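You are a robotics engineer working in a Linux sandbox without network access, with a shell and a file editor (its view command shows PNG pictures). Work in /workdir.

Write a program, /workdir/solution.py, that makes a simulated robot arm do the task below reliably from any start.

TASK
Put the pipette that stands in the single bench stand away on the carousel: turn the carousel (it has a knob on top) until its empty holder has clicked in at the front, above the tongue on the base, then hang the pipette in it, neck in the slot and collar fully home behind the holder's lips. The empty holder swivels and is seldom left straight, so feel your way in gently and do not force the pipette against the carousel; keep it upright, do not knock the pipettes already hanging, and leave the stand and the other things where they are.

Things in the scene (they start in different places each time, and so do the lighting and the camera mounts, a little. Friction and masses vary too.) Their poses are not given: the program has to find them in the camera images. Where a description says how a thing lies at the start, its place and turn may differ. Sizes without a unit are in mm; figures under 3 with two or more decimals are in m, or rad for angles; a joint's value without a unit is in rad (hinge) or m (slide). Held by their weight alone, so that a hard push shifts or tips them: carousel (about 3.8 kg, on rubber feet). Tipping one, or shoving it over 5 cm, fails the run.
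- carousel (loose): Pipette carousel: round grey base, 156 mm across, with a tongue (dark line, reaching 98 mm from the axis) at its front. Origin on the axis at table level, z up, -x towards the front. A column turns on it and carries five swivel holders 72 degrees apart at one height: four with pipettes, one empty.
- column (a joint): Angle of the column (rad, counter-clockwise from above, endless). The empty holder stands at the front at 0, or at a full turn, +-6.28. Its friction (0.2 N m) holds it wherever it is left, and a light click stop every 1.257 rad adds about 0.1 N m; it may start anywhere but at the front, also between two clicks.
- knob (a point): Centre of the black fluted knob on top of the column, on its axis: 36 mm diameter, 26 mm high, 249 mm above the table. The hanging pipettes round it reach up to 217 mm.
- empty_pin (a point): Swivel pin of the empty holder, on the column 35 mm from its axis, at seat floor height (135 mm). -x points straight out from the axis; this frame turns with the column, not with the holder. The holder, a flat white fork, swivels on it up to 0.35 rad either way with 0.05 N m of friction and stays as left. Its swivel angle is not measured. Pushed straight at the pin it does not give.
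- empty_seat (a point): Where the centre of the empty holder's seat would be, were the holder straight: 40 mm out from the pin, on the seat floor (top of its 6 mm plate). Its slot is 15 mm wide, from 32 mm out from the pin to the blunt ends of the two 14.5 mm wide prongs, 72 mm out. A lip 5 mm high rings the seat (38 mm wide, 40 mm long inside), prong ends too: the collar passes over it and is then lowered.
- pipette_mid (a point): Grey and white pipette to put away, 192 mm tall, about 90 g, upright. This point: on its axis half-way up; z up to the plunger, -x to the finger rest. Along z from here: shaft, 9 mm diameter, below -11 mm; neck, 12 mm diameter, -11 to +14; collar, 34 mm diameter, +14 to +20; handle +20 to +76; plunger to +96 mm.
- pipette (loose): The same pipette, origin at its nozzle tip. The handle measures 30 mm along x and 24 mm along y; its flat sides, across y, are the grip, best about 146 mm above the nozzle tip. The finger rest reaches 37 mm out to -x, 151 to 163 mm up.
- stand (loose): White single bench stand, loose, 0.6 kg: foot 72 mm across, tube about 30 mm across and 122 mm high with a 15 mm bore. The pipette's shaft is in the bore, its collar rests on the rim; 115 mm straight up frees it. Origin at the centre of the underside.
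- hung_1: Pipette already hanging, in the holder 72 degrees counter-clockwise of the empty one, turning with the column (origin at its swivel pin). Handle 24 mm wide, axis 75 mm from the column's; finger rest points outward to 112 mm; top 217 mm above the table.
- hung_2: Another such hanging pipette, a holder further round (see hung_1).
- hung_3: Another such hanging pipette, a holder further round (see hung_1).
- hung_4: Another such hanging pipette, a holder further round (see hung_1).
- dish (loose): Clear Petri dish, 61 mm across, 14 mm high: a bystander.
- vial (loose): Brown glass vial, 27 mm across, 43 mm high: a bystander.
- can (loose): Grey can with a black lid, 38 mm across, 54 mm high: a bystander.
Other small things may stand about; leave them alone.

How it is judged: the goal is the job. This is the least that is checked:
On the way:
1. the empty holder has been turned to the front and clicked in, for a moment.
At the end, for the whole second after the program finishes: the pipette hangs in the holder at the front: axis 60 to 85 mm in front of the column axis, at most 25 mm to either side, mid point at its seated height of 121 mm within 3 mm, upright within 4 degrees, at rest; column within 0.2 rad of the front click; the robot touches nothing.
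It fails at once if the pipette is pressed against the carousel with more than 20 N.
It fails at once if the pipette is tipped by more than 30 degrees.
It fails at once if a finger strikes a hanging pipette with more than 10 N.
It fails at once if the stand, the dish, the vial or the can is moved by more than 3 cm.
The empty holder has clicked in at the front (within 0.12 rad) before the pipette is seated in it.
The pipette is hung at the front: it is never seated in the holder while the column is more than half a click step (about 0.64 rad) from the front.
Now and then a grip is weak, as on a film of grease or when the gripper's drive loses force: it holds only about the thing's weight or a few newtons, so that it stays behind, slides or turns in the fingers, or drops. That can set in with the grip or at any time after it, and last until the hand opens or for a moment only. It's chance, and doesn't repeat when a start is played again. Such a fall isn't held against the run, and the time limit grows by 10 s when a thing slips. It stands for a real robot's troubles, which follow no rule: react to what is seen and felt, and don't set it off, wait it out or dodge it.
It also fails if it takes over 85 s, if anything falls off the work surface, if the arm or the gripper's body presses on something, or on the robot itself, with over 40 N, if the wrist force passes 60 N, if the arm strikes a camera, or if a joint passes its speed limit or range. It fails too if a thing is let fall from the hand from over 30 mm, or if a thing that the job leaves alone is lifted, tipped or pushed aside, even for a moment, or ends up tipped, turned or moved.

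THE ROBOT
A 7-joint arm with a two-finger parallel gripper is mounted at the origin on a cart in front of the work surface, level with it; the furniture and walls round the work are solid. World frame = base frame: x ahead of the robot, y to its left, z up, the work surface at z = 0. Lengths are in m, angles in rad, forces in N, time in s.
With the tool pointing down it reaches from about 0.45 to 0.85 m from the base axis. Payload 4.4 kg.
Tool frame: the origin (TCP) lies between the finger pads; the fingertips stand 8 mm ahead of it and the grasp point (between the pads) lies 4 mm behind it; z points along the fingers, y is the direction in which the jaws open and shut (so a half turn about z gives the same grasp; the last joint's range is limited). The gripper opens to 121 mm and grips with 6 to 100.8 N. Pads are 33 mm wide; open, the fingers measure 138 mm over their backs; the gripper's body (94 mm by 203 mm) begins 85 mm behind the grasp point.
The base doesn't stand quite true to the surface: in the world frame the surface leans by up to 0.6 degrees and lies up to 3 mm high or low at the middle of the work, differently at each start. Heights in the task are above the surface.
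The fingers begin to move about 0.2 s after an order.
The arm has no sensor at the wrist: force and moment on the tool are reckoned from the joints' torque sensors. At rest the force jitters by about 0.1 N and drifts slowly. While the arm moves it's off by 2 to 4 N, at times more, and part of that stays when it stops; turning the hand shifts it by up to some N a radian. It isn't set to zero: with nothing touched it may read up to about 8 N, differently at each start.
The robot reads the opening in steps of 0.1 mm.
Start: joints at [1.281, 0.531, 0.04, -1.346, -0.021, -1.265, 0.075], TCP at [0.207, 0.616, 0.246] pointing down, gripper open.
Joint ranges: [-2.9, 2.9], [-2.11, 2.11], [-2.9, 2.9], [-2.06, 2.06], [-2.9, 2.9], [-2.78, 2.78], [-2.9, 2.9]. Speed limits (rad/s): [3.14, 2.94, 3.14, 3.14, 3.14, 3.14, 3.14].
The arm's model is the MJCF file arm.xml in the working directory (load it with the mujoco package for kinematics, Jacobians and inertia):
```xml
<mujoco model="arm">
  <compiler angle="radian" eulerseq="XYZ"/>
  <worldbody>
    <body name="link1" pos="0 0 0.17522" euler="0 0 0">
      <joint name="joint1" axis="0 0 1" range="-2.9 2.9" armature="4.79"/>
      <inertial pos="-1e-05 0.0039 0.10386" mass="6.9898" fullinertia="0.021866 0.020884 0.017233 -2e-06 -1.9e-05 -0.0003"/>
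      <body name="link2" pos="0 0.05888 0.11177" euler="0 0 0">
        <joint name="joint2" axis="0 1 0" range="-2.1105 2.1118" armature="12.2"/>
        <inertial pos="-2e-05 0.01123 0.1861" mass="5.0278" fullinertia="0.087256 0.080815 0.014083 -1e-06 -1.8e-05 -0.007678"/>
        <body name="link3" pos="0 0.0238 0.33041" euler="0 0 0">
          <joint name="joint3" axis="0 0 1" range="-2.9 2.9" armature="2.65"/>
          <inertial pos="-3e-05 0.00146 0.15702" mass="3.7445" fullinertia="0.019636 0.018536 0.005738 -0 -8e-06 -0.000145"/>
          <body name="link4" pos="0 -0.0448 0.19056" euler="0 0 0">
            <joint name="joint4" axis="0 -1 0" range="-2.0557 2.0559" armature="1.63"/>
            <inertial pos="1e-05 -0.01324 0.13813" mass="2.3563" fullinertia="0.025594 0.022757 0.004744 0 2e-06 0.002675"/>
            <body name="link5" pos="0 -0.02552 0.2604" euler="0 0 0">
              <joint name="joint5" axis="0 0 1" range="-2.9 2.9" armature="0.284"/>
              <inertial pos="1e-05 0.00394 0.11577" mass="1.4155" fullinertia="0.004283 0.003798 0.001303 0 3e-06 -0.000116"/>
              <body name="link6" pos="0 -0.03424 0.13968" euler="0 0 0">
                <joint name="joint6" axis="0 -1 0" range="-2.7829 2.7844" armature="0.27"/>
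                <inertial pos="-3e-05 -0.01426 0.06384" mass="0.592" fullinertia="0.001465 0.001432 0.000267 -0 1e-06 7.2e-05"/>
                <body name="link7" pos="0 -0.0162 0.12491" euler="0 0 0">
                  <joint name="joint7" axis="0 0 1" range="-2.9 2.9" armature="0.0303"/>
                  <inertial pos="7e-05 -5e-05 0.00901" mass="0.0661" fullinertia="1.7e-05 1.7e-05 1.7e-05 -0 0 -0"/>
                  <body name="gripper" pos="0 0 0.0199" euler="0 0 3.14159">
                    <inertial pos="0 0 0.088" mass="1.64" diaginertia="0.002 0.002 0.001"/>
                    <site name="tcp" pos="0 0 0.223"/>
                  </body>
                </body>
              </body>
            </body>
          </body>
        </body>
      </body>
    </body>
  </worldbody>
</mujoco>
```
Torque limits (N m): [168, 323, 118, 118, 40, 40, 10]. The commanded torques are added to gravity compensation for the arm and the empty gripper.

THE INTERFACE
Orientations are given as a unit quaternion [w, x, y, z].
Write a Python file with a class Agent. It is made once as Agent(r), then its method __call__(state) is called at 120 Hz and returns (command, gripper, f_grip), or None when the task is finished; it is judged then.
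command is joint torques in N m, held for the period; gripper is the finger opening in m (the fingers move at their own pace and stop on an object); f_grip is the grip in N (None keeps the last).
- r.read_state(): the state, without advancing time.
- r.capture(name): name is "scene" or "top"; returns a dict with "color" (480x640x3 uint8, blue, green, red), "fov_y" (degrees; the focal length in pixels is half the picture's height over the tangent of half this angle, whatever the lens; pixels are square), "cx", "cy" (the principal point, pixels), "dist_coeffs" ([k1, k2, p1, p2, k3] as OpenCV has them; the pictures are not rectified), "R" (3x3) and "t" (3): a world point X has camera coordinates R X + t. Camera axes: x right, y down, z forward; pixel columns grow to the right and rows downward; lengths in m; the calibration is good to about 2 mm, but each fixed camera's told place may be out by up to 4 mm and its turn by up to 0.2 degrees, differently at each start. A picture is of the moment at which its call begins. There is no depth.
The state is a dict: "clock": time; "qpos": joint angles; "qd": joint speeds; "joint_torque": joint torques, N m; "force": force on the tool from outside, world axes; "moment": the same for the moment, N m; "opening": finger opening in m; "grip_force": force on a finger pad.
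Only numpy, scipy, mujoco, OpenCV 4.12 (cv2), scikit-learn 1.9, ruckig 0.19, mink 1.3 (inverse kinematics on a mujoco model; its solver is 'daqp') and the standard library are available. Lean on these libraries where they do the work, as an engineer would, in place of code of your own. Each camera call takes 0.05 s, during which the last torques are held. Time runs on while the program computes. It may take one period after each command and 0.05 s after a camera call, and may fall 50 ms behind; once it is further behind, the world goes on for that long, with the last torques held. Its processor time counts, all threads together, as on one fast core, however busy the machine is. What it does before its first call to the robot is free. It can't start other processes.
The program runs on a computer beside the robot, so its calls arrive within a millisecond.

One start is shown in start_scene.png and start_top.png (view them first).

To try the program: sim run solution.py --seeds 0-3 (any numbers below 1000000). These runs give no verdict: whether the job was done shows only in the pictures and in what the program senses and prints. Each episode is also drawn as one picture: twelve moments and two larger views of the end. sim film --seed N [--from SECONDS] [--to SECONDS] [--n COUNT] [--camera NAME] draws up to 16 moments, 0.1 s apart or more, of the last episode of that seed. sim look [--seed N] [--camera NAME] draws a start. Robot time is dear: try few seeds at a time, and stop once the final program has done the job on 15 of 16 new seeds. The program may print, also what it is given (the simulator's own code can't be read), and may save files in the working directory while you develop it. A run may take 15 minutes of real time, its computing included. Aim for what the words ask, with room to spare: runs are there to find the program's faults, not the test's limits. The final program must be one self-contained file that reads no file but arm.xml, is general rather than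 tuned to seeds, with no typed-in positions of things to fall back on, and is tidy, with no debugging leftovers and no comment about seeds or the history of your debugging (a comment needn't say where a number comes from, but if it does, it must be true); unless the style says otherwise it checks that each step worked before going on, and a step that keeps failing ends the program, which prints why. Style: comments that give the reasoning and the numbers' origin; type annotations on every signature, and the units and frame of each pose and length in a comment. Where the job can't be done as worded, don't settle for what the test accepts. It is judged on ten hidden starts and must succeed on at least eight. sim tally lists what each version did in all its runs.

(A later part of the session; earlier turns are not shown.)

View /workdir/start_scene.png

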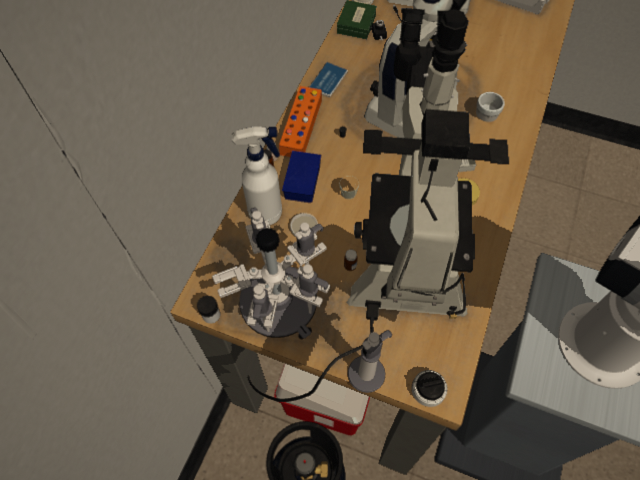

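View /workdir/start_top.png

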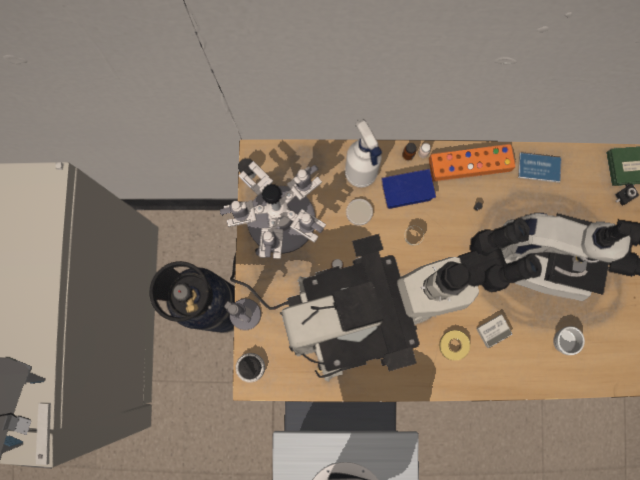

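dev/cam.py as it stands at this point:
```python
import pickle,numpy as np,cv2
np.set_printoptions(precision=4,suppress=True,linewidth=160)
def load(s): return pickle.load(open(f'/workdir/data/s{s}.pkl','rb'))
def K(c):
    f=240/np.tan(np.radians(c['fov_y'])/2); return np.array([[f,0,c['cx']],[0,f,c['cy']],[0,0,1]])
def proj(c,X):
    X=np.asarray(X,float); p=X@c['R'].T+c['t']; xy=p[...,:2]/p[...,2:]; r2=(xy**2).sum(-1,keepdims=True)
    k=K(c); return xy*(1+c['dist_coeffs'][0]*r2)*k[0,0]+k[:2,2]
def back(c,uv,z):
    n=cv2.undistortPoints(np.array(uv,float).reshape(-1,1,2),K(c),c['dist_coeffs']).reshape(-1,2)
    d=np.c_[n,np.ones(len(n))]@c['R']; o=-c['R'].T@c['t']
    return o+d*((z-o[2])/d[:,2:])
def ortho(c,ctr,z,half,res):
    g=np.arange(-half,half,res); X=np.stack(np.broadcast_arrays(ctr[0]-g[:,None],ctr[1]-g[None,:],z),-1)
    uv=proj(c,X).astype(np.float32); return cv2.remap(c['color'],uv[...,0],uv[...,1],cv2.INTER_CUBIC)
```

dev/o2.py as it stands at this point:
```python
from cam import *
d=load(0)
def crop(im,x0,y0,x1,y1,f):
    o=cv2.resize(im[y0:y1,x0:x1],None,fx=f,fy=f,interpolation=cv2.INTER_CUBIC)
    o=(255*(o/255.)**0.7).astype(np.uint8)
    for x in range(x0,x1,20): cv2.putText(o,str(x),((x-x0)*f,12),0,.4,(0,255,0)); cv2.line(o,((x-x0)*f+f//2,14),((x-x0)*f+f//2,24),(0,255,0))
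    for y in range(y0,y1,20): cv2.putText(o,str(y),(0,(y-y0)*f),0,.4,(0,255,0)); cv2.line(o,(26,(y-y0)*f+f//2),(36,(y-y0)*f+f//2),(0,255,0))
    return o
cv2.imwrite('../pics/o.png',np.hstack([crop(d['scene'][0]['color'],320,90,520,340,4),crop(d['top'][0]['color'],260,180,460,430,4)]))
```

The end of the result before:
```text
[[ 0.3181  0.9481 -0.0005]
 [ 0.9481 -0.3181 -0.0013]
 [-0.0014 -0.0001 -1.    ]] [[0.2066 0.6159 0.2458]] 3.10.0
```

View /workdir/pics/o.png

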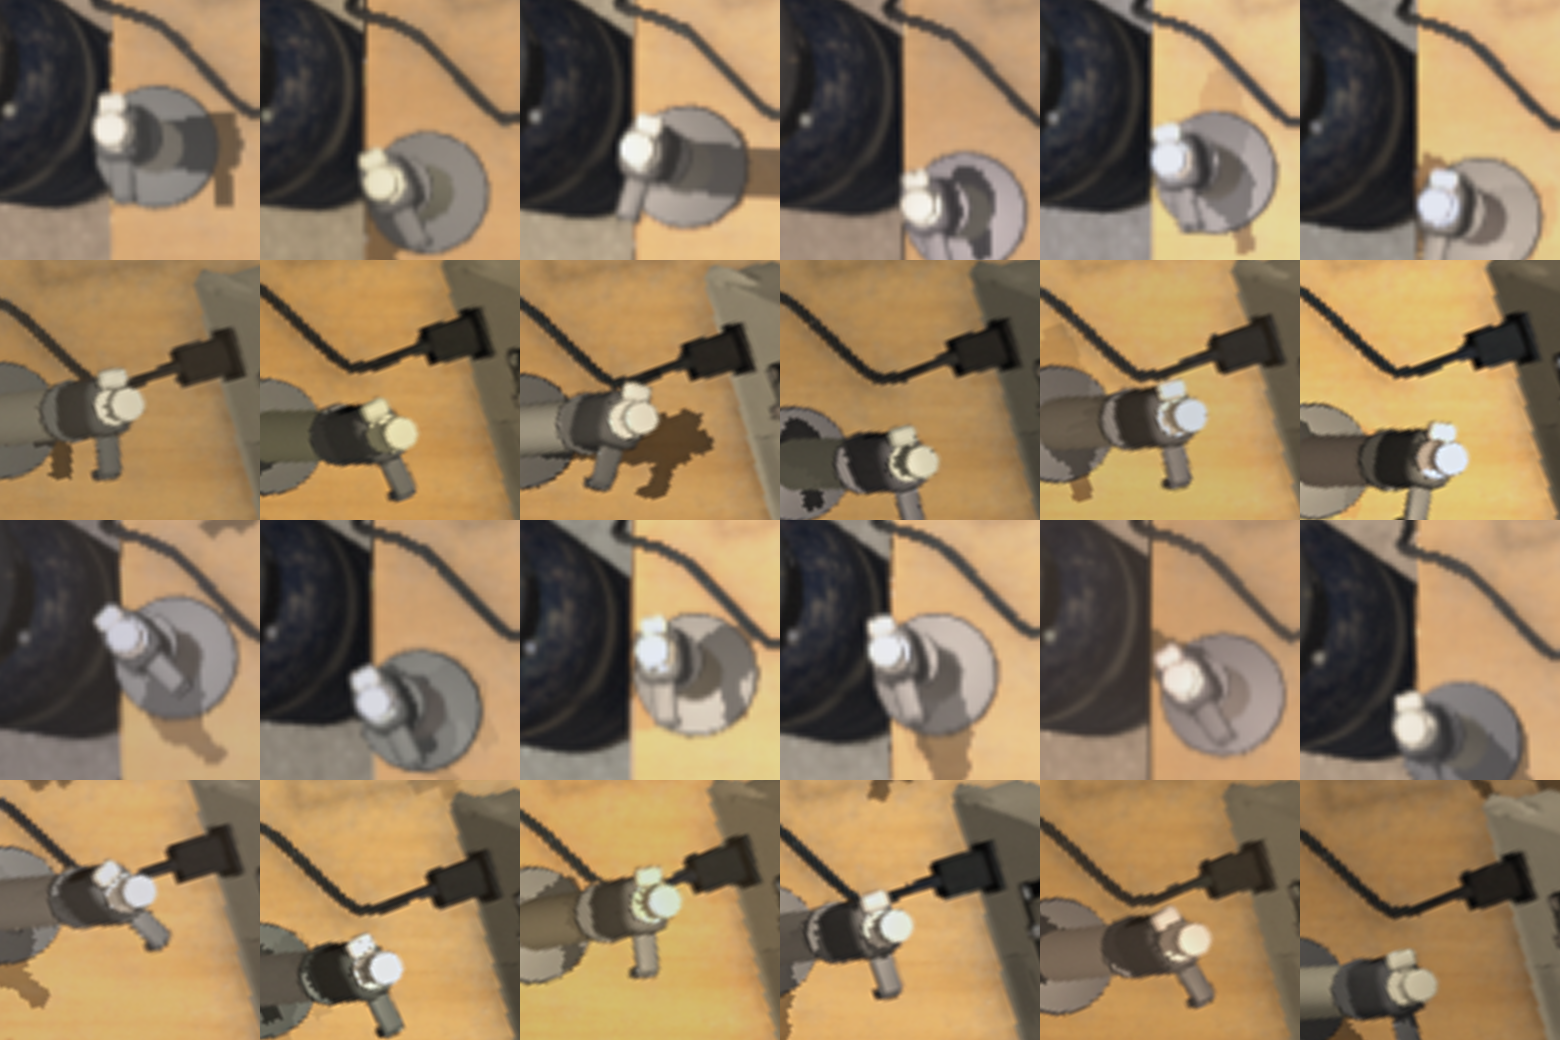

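```bash
cd /workdir/dev; cat > ik.py <<'E'
import mink,mujoco,numpy as np,time
np.set_printoptions(precision=3,suppress=True,linewidth=160)
m=mujoco.MjModel.from_xml_path('../arm.xml'); m.jnt_range[:,0]+=0.04; m.jnt_range[:,1]-=0.04
q0=np.array([1.281,0.531,0.04,-1.346,-0.021,-1.265,0.075])
c=mink.Configuration(m,q0)
ft=mink.FrameTask('tcp','site',1.,0.3,lm_damping=1e-6)
pt=mink.PostureTask(m,cost=[0,0,1e-2,0,0,0,0]); pt.set_target(q0*0)
lim=[mink.ConfigurationLimit(m)]
def R(y): return mink.SO3.from_z_radians(y)@mink.SO3.from_x_radians(np.pi)
for q3 in(0,0.3,-0.3,0.6,-0.6):
  for p in[(.62,.12,.25),(0.355,.215,.3),(0.355,.215,.154),(0.35,.205,.154)]:
    pt.set_target(np.r_[0,0,q3,0,0,0,0])
    ft.set_target(mink.SE3.from_rotation_and_translation(R(0.2),np.array(p)))
    t=time.time()
    for i in range(200): c.integrate_inplace(mink.solve_ik(c,[ft,pt],1.,'daqp',1e-4,limits=lim)*.3,1.)
    print(q3,p,c.q,np.linalg.norm(ft.compute_error(c)).round(5),c.data.xpos[4],round((time.time()-t)/200,5))
E
python ik.py
```

```text
0 (0.62, 0.12, 0.25) [ 0.252  0.502 -0.    -1.389  0.    -1.251  0.052] 0.0 [0.233 0.099 0.744] 0.00011
0 (0.355, 0.215, 0.3) [ 0.636  0.073 -0.    -1.852 -0.    -1.217  0.436] 0.0 [0.008 0.053 0.807] 9e-05
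0 (0.355, 0.215, 0.154) [ 0.914  0.311 -0.341 -2.016  0.139 -0.838  0.295] 0.00173 [0.057 0.14  0.788] 9e-05
0 (0.35, 0.205, 0.154) [ 0.989  0.328 -0.45  -2.016  0.19  -0.839  0.232] 0.00231 [0.047 0.148 0.786] 8e-05
0.3 (0.62, 0.12, 0.25) [ 0.056  0.459  0.3   -1.456 -0.138 -1.248  0.171] 0.0 [0.24  0.053 0.748] 8e-05
0.3 (0.355, 0.215, 0.3) [ 0.353  0.026  0.3   -1.902 -0.008 -1.215  0.455] 0.0 [0.011 0.047 0.807] 8e-05
0.3 (0.355, 0.215, 0.154) [ 0.905  0.309 -0.33  -2.016  0.134 -0.84   0.3  ] 0.0032 [0.058 0.139 0.788] 9e-05
0.3 (0.35, 0.205, 0.154) [ 0.979  0.326 -0.438 -2.016  0.184 -0.841  0.237] 0.00379 [0.048 0.147 0.787] 0.0001
-0.3 (0.62, 0.12, 0.25) [ 0.427  0.572 -0.3   -1.324  0.168 -1.27  -0.078] 0.0 [0.23  0.148 0.732] 0.0001
-0.3 (0.355, 0.215, 0.3) [ 0.908  0.128 -0.3   -1.802  0.04  -1.217  0.396] 0.0 [0.002 0.067 0.805] 0.00012
-0.3 (0.355, 0.215, 0.154) [ 0.924  0.313 -0.352 -2.016  0.144 -0.836  0.291] 0.00027 [0.055 0.141 0.787] 0.00013
-0.3 (0.35, 0.205, 0.154) [ 0.998  0.331 -0.461 -2.016  0.196 -0.838  0.227] 0.00083 [0.046 0.15  0.786] 0.00014
0.6 (0.62, 0.12, 0.25) [-0.147  0.443  0.6   -1.52  -0.257 -1.259  0.287] 0.0 [0.25  0.009 0.747] 0.00013
0.6 (0.355, 0.215, 0.3) [ 0.061 -0.02   0.6   -1.947  0.012 -1.211  0.457] 0.0 [0.012 0.047 0.808] 9e-05
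0.6 (0.355, 0.215, 0.154) [ 0.895  0.307 -0.318 -2.016  0.129 -0.842  0.304] 0.00466 [0.059 0.138 0.788] 9e-05
0.6 (0.35, 0.205, 0.154) [ 0.97   0.323 -0.426 -2.016  0.179 -0.843  0.243] 0.00527 [0.049 0.146 0.787] 9e-05
-0.6 (0.62, 0.12, 0.25) [ 0.568  0.673 -0.6   -1.263  0.372 -1.315 -0.222] 0.0 [0.232 0.203 0.71 ] 9e-05
-0.6 (0.355, 0.215, 0.3) [ 1.156  0.204 -0.6   -1.755  0.122 -1.22   0.323] 0.0 [-0.009  0.092  0.802] 9e-05
-0.6 (0.355, 0.215, 0.154) [ 1.104  0.399 -0.6   -1.968  0.293 -0.861  0.148] 0.0 [0.04  0.18  0.777] 0.0001
-0.6 (0.35, 0.205, 0.154) [ 1.098  0.381 -0.6   -1.99   0.283 -0.852  0.143] 0.0 [0.037 0.173 0.78 ] 9e-05
```

```bash
cd /workdir/dev; cat > air.py <<'E'
import numpy as np, mujoco, mink, ruckig, pickle
DT=1/120
class Agent:
    def __init__(s,r):
        s.r=r; s.m=mujoco.MjModel.from_xml_path('arm.xml'); s.d=mujoco.MjData(s.m)
        s.c=mink.Configuration(s.m); s.ft=mink.FrameTask('tcp','site',1.,0.3)
        s.pt=mink.PostureTask(s.m,cost=[0,0,1e-1,0,0,0,0]); s.log=[]; s.pics=[]
        s.g=s.run(); s.I=np.zeros(7); s.open=0.121; s.tag=0; s.qd=np.zeros(7); s.qprev=None
    def move(s,goal,v=.25,w=1.):
        o=ruckig.Ruckig(5,DT); i=ruckig.InputParameter(5); out=ruckig.OutputParameter(5)
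        i.current_position=list(s.p); i.target_position=list(goal); i.max_velocity=[v]*3+[w,.5]; i.max_acceleration=[.6]*3+[2,1]; i.max_jerk=[4]*3+[15,8]; i.synchronization=ruckig.Synchronization.Phase
        s.tag+=1
        while True:
            res=o.update(i,out); s.p=np.array(out.new_position); out.pass_to_input(i); yield
            if res!=ruckig.Result.Working: break
    def wait(s,t):
        for _ in range(int(t/DT)): yield
    def pic(s): s.pics.append(({n:s.r.capture(n) for n in('scene','top')},s.st))
    def run(s):
        s.c.update(s.st['qpos']); T=s.c.get_transform_frame_to_world('tcp','site'); R=T.rotation().as_matrix()
        s.p=np.r_[T.translation(),np.arctan2(R[1,0],R[0,0]),s.st['qpos'][2]]
        yield from s.wait(.3)
        yield from s.move([.25,.58,.36,1.,0])
        yield from s.move([.48,.30,.33,0.3,-.7]); yield from s.wait(.6); s.pic(); yield from s.wait(.4)
        s.open=0.05
        yield from s.move([.48,.30,.33,0.3+np.pi/2,-.7]); yield from s.wait(.6); s.pic(); yield from s.wait(.4)
        yield from s.move([.52,.26,.30,-.4,-.7]); yield from s.wait(.6); s.pic(); yield from s.wait(.4)
        s.open=0.024
        yield from s.move([.545,.25,.30,-.4,-.7],v=.015); yield from s.wait(.5)
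        yield from s.move([.555,.246,.30,-.4,-.7],v=.005); yield from s.wait(.5)
        yield from s.move([.553,.247,.30,-.4,-.7],v=.005); yield from s.wait(.5)
        yield from s.move([.553,.247,.285,-.4,-.7],v=.008); yield from s.wait(.5)
        t=np.random.rand(500,500)
        for _ in range(60): t@t
        yield from s.wait(.6)
    def __call__(s,st):
        s.st=st
        try: next(s.g)
        except StopIteration:
            pickle.dump((s.log,s.pics),open('/workdir/data/air.pkl','wb')); return None
        s.ft.set_target(mink.SE3.from_rotation_and_translation(mink.SO3.from_z_radians(s.p[3])@mink.SO3.from_x_radians(np.pi),s.p[:3]))
        s.pt.set_target(np.r_[0,0,s.p[4],0,0,0,0]); q0=s.c.q.copy()
        for _ in range(2): s.c.integrate_inplace(mink.solve_ik(s.c,[s.ft,s.pt],1.,'daqp',1e-8),1.)
        q=s.c.q.copy(); qd=(q-q0)/DT; qdd=(qd-s.qd)/DT; s.qd=qd
        if len(s.log)<3: qdd*=0; qd=qd*0; s.qd=qd
        s.d.qpos[:]=st['qpos']; s.d.qvel[:]=st['qd']; mujoco.mj_forward(s.m,s.d)
        M=np.array([s.mul(e) for e in np.eye(7)])
        e=q-st['qpos']; W=30.
        s.I+=M@(W*W*e)*DT*6
        tau=M@(qdd+W*W*e+2*.9*W*(qd-st['qd']))+s.I
        s.log.append(dict(st,ref=s.p.copy(),tcp=s.d.site_xpos[0].copy(),qr=q,qdr=qd,tau=tau,I=s.I.copy(),tag=s.tag,bias=s.d.qfrc_bias.copy()))
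        return tau,s.open,20.
    def mul(s,v):
        o=np.zeros(7); mujoco.mj_mulM(s.m,s.d,o,v); return o
E
cd ..; sim run dev/air.py --seeds 0; python -c "import matplotlib; print(matplotlib.__version__)"
```

```text
seed 0: ran (22.24 s, 0.24 s of it while the program computed)
  peaks (forces smoothed over 0.04 s; joint_speed as a share of its limit): {'wrist_N': 1.3, 'joint_speed': 0.32}
seed 0 drawn, picture: /workdir/pics/film_13_0.png
1 run
Traceback (most recent call last):
  File "<string>", line 1, in <module>
    import matplotlib; print(matplotlib.__version__)
    ^^^^^^^^^^^^^^^^^
ModuleNotFoundError: No module named 'matplotlib'
```

```bash
cd /workdir/dev; cat > plot.py <<'E'
import numpy as np,cv2
COL=[(0,0,220),(0,150,0),(220,0,0),(0,170,200),(200,0,200),(180,150,0),(0,0,0)]
def plot(t,panels,path,W=1600,H=220):
    ims=[]
    for name,Y in panels:
        Y=np.asarray(Y,float).reshape(len(t),-1); im=np.full((H,W,3),255,np.uint8); lo,hi=Y.min(),Y.max()+1e-9
        X=60+(t-t[0])/(t[-1]-t[0])*(W-70)
        for v in np.linspace(lo,hi,5):
            y=int(H-15-(v-lo)/(hi-lo)*(H-30)); cv2.line(im,(60,y),(W,y),(225,)*3); cv2.putText(im,'%.3g'%v,(0,y+4),0,.4,(0,0,0))
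        for v in np.arange(np.ceil(t[0]),t[-1],1 if t[-1]-t[0]<35 else 2):
            x=int(np.interp(v,t,X)); cv2.line(im,(x,0),(x,H),(225,)*3); cv2.putText(im,'%g'%v,(x,H-2),0,.35,(0,0,0))
        for k in range(Y.shape[1]): cv2.polylines(im,[np.c_[X,H-15-(Y[:,k]-lo)/(hi-lo)*(H-30)].astype(np.int32)],False,COL[k%7])
        cv2.putText(im,name,(70,12),0,.5,(0,0,0)); ims.append(im)
    cv2.imwrite(path,np.vstack(ims))
E
cat > a.py <<'E'
from cam import *
from plot import plot
L,P=pickle.load(open('../data/air.pkl','rb')); g=lambda k:np.array([l[k] for l in L]); t=g('clock')
plot(t,[('err mm',1e3*(g('tcp')-g('ref')[:,:3])),('F',g('force')),('M',g('moment')),('I',g('I')),('tau_sens-bias',g('joint_torque')-g('bias')),('qd',g('qdr')),('open',g('opening'))],'../pics/p.png')
cv2.imwrite('../pics/o.png',np.vstack([np.hstack([p[0][n]['color'] for p in P]) for n in('scene','top')]))
E
python a.py
```

View /workdir/pics/p.png

View /workdir/pics/o.png

View /workdir/pics/film_13_0.png

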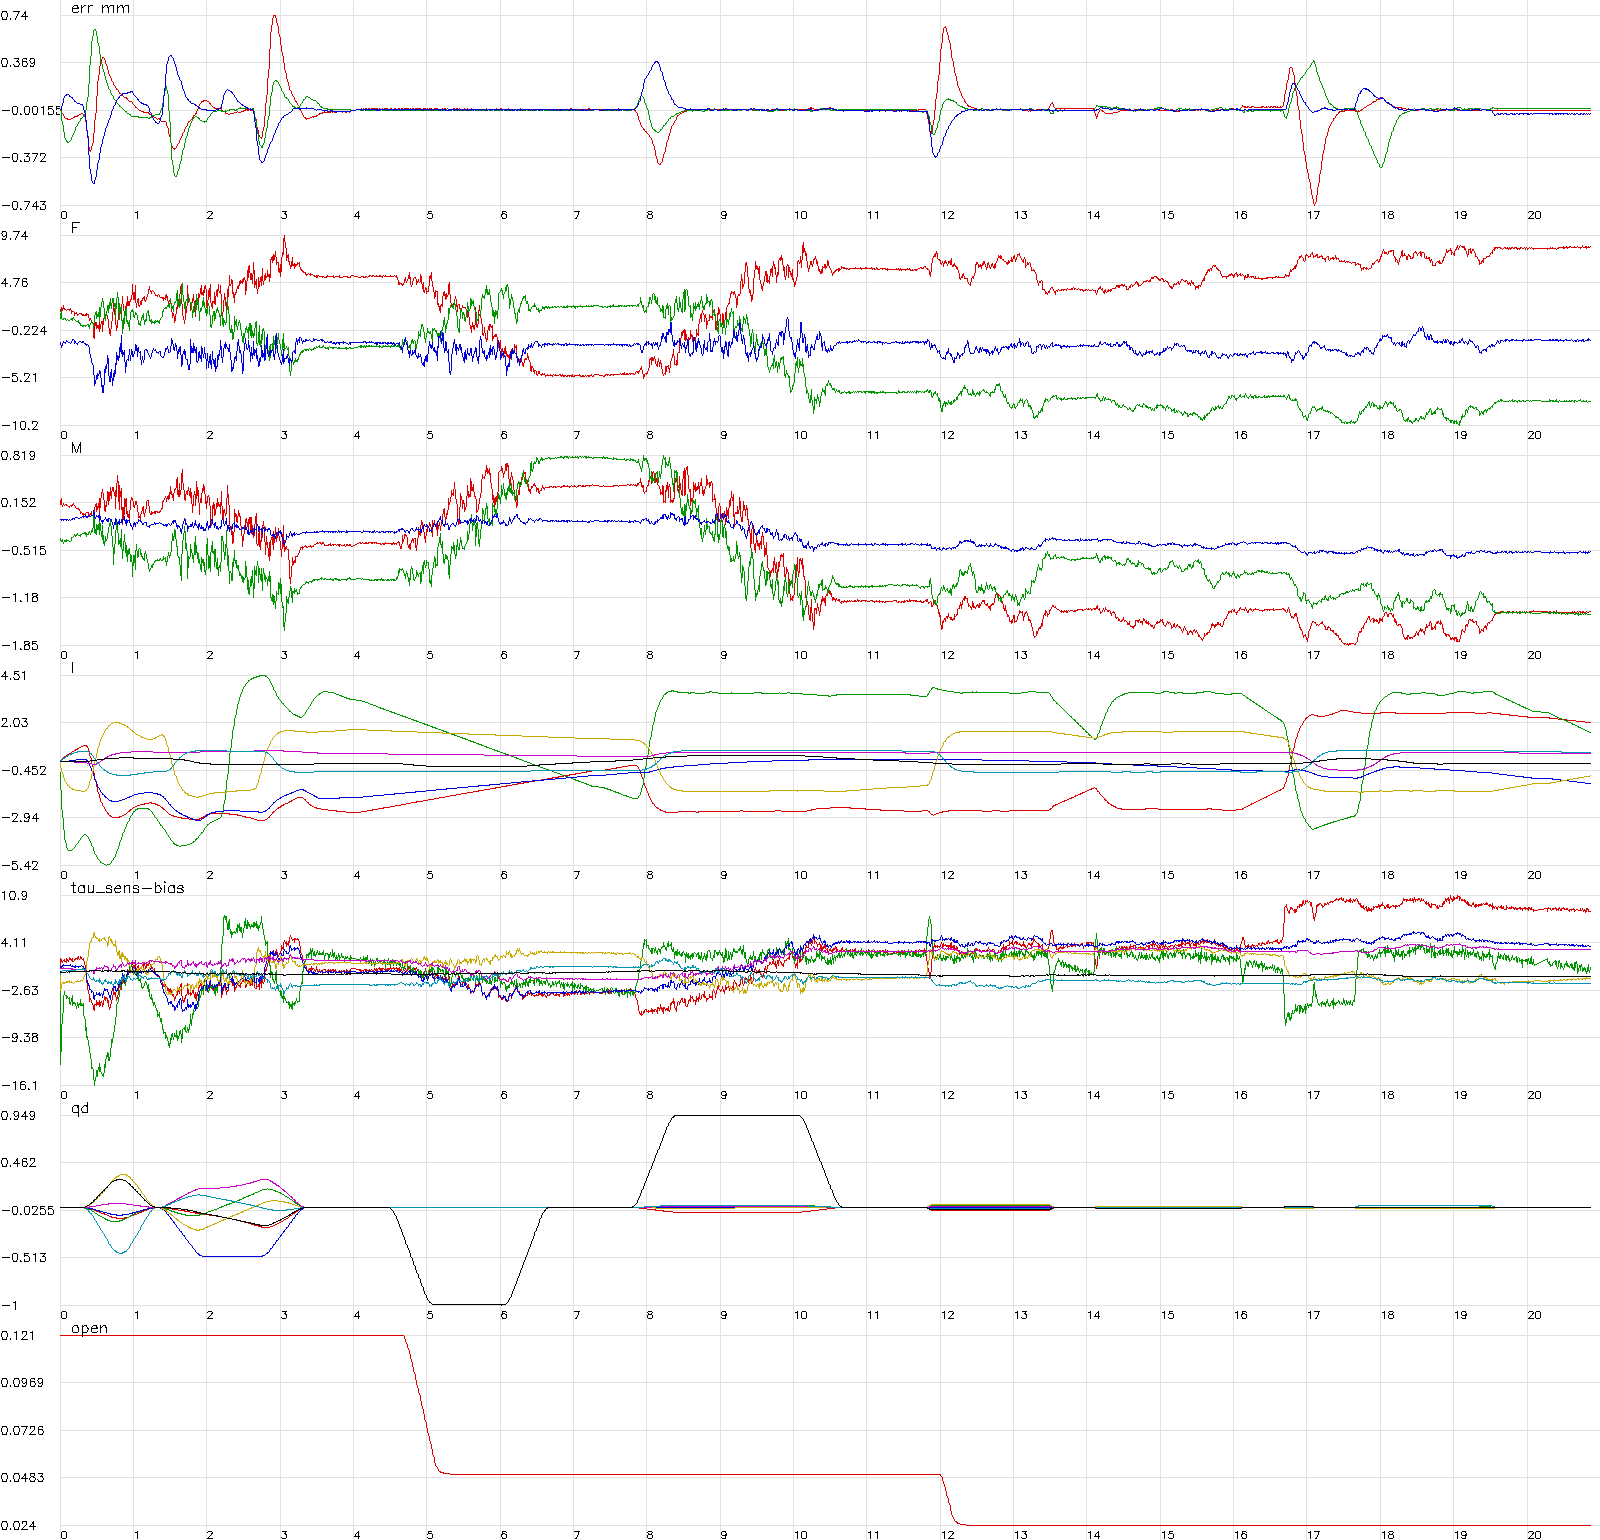

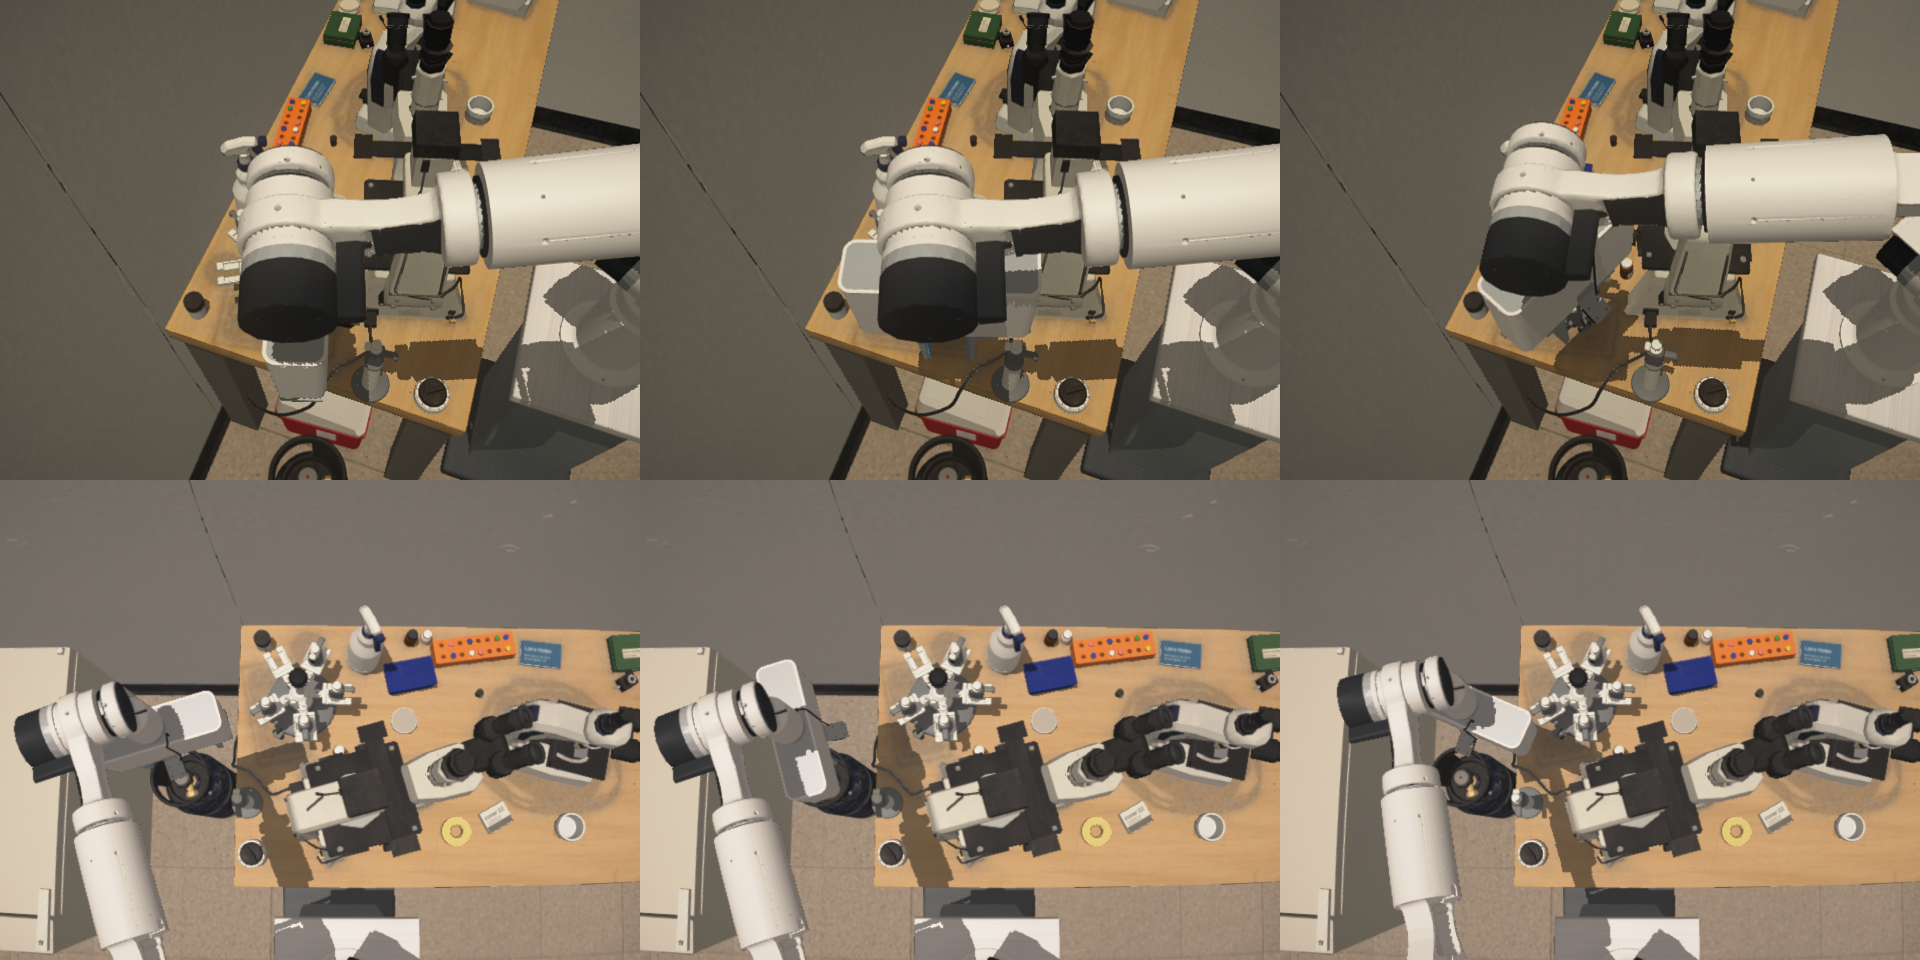

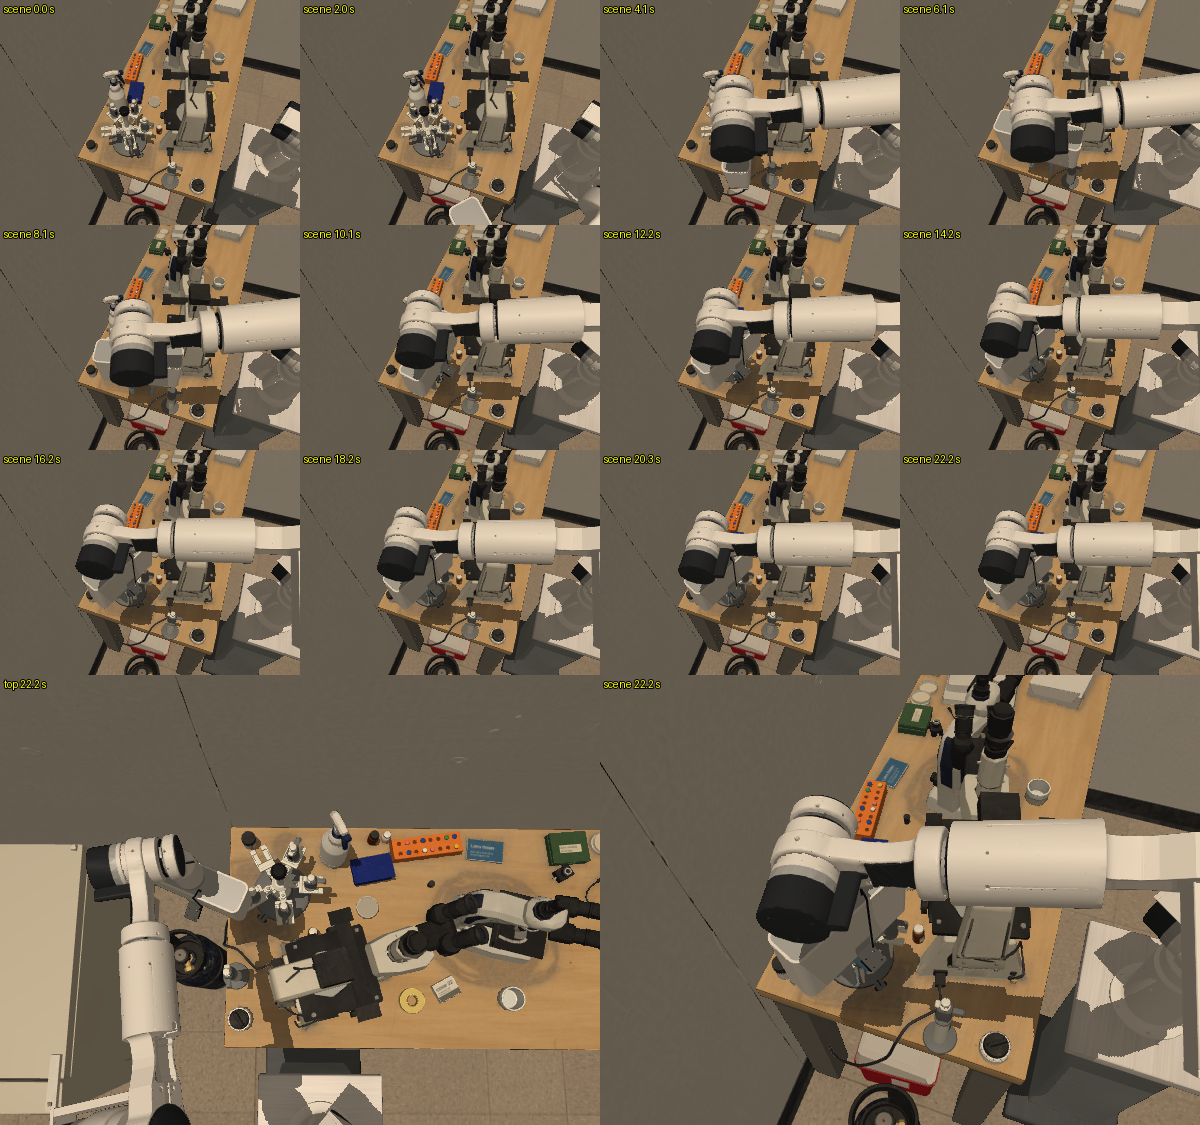

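```bash
cd /workdir/dev; cat > a2.py <<'E'
from cam import *
from plot import plot
L,P=pickle.load(open('../data/air.pkl','rb')); g=lambda k:np.array([l[k] for l in L]); t=g('clock')
F,M=g('force'),g('moment'); k=t>11.5
for a,b in((0,1),(1,0)):
    p=np.polyfit(F[k,a],M[k,b],1); print(p,np.std(M[k,b]-np.polyval(p,F[k,a])),np.std(M[k,b]))
h=0.2
Mw=M-np.cross([0,0,h],F)*-1
Mw2=M+np.cross([0,0,-h],F)*-1
v=np.gradient(g('ref')[:,:3],t,axis=0); sp=np.linalg.norm(v,axis=1)
pw=(g('tau')*g('qdr')).sum(1)/np.maximum(sp,1e-3)
plot(t[k],[('F',F[k]-F[k][0]),('M',M[k]-M[k][0]),('Mw',(Mw-Mw[k][0])[k]),('Mw2',(M-np.cross([0,0,-h],F)-(M-np.cross([0,0,-h],F))[k][0])[k]),('pw',np.clip(pw[k],0,30)),('tau',g('tau')[k])],'../pics/p.png')
ims=[]
for n in('top','scene'):
    im=np.mean([ortho(load(s)[n][0],(0.38,0.12),0.352,.1,.00025) for s in range(12)],0).astype(np.uint8)
    for i in range(0,800,80):
        cv2.line(im,(i,0),(i,800),(0,255,0)); cv2.line(im,(0,i),(800,i),(0,255,0)); cv2.putText(im,'%.2f'%(0.22-i*.00025),(i+2,12),0,.4,(0,0,255)); cv2.putText(im,'%.2f'%(0.48-i*.00025),(2,i-2),0,.4,(0,0,255))
    ims.append(im)
r2=[]
for i,n in((0,'top'),(1,'top')):
    im=ortho(P[i][0][n],(0.48,0.30),0.33+0.089+0.09,.15,.000375); r2.append(im)
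cv2.imwrite('../pics/o.png',np.vstack([np.hstack(ims),np.hstack([x[:800,:800] for x in r2])]))
E
python a2.py
```

View /workdir/pics/p.png

View /workdir/pics/o.png

```text
[-0.176  0.083] 0.02188968228173266 0.2586934315782037
[ 0.168 -0.125] 0.026032729463612066 0.15331375348042467
```

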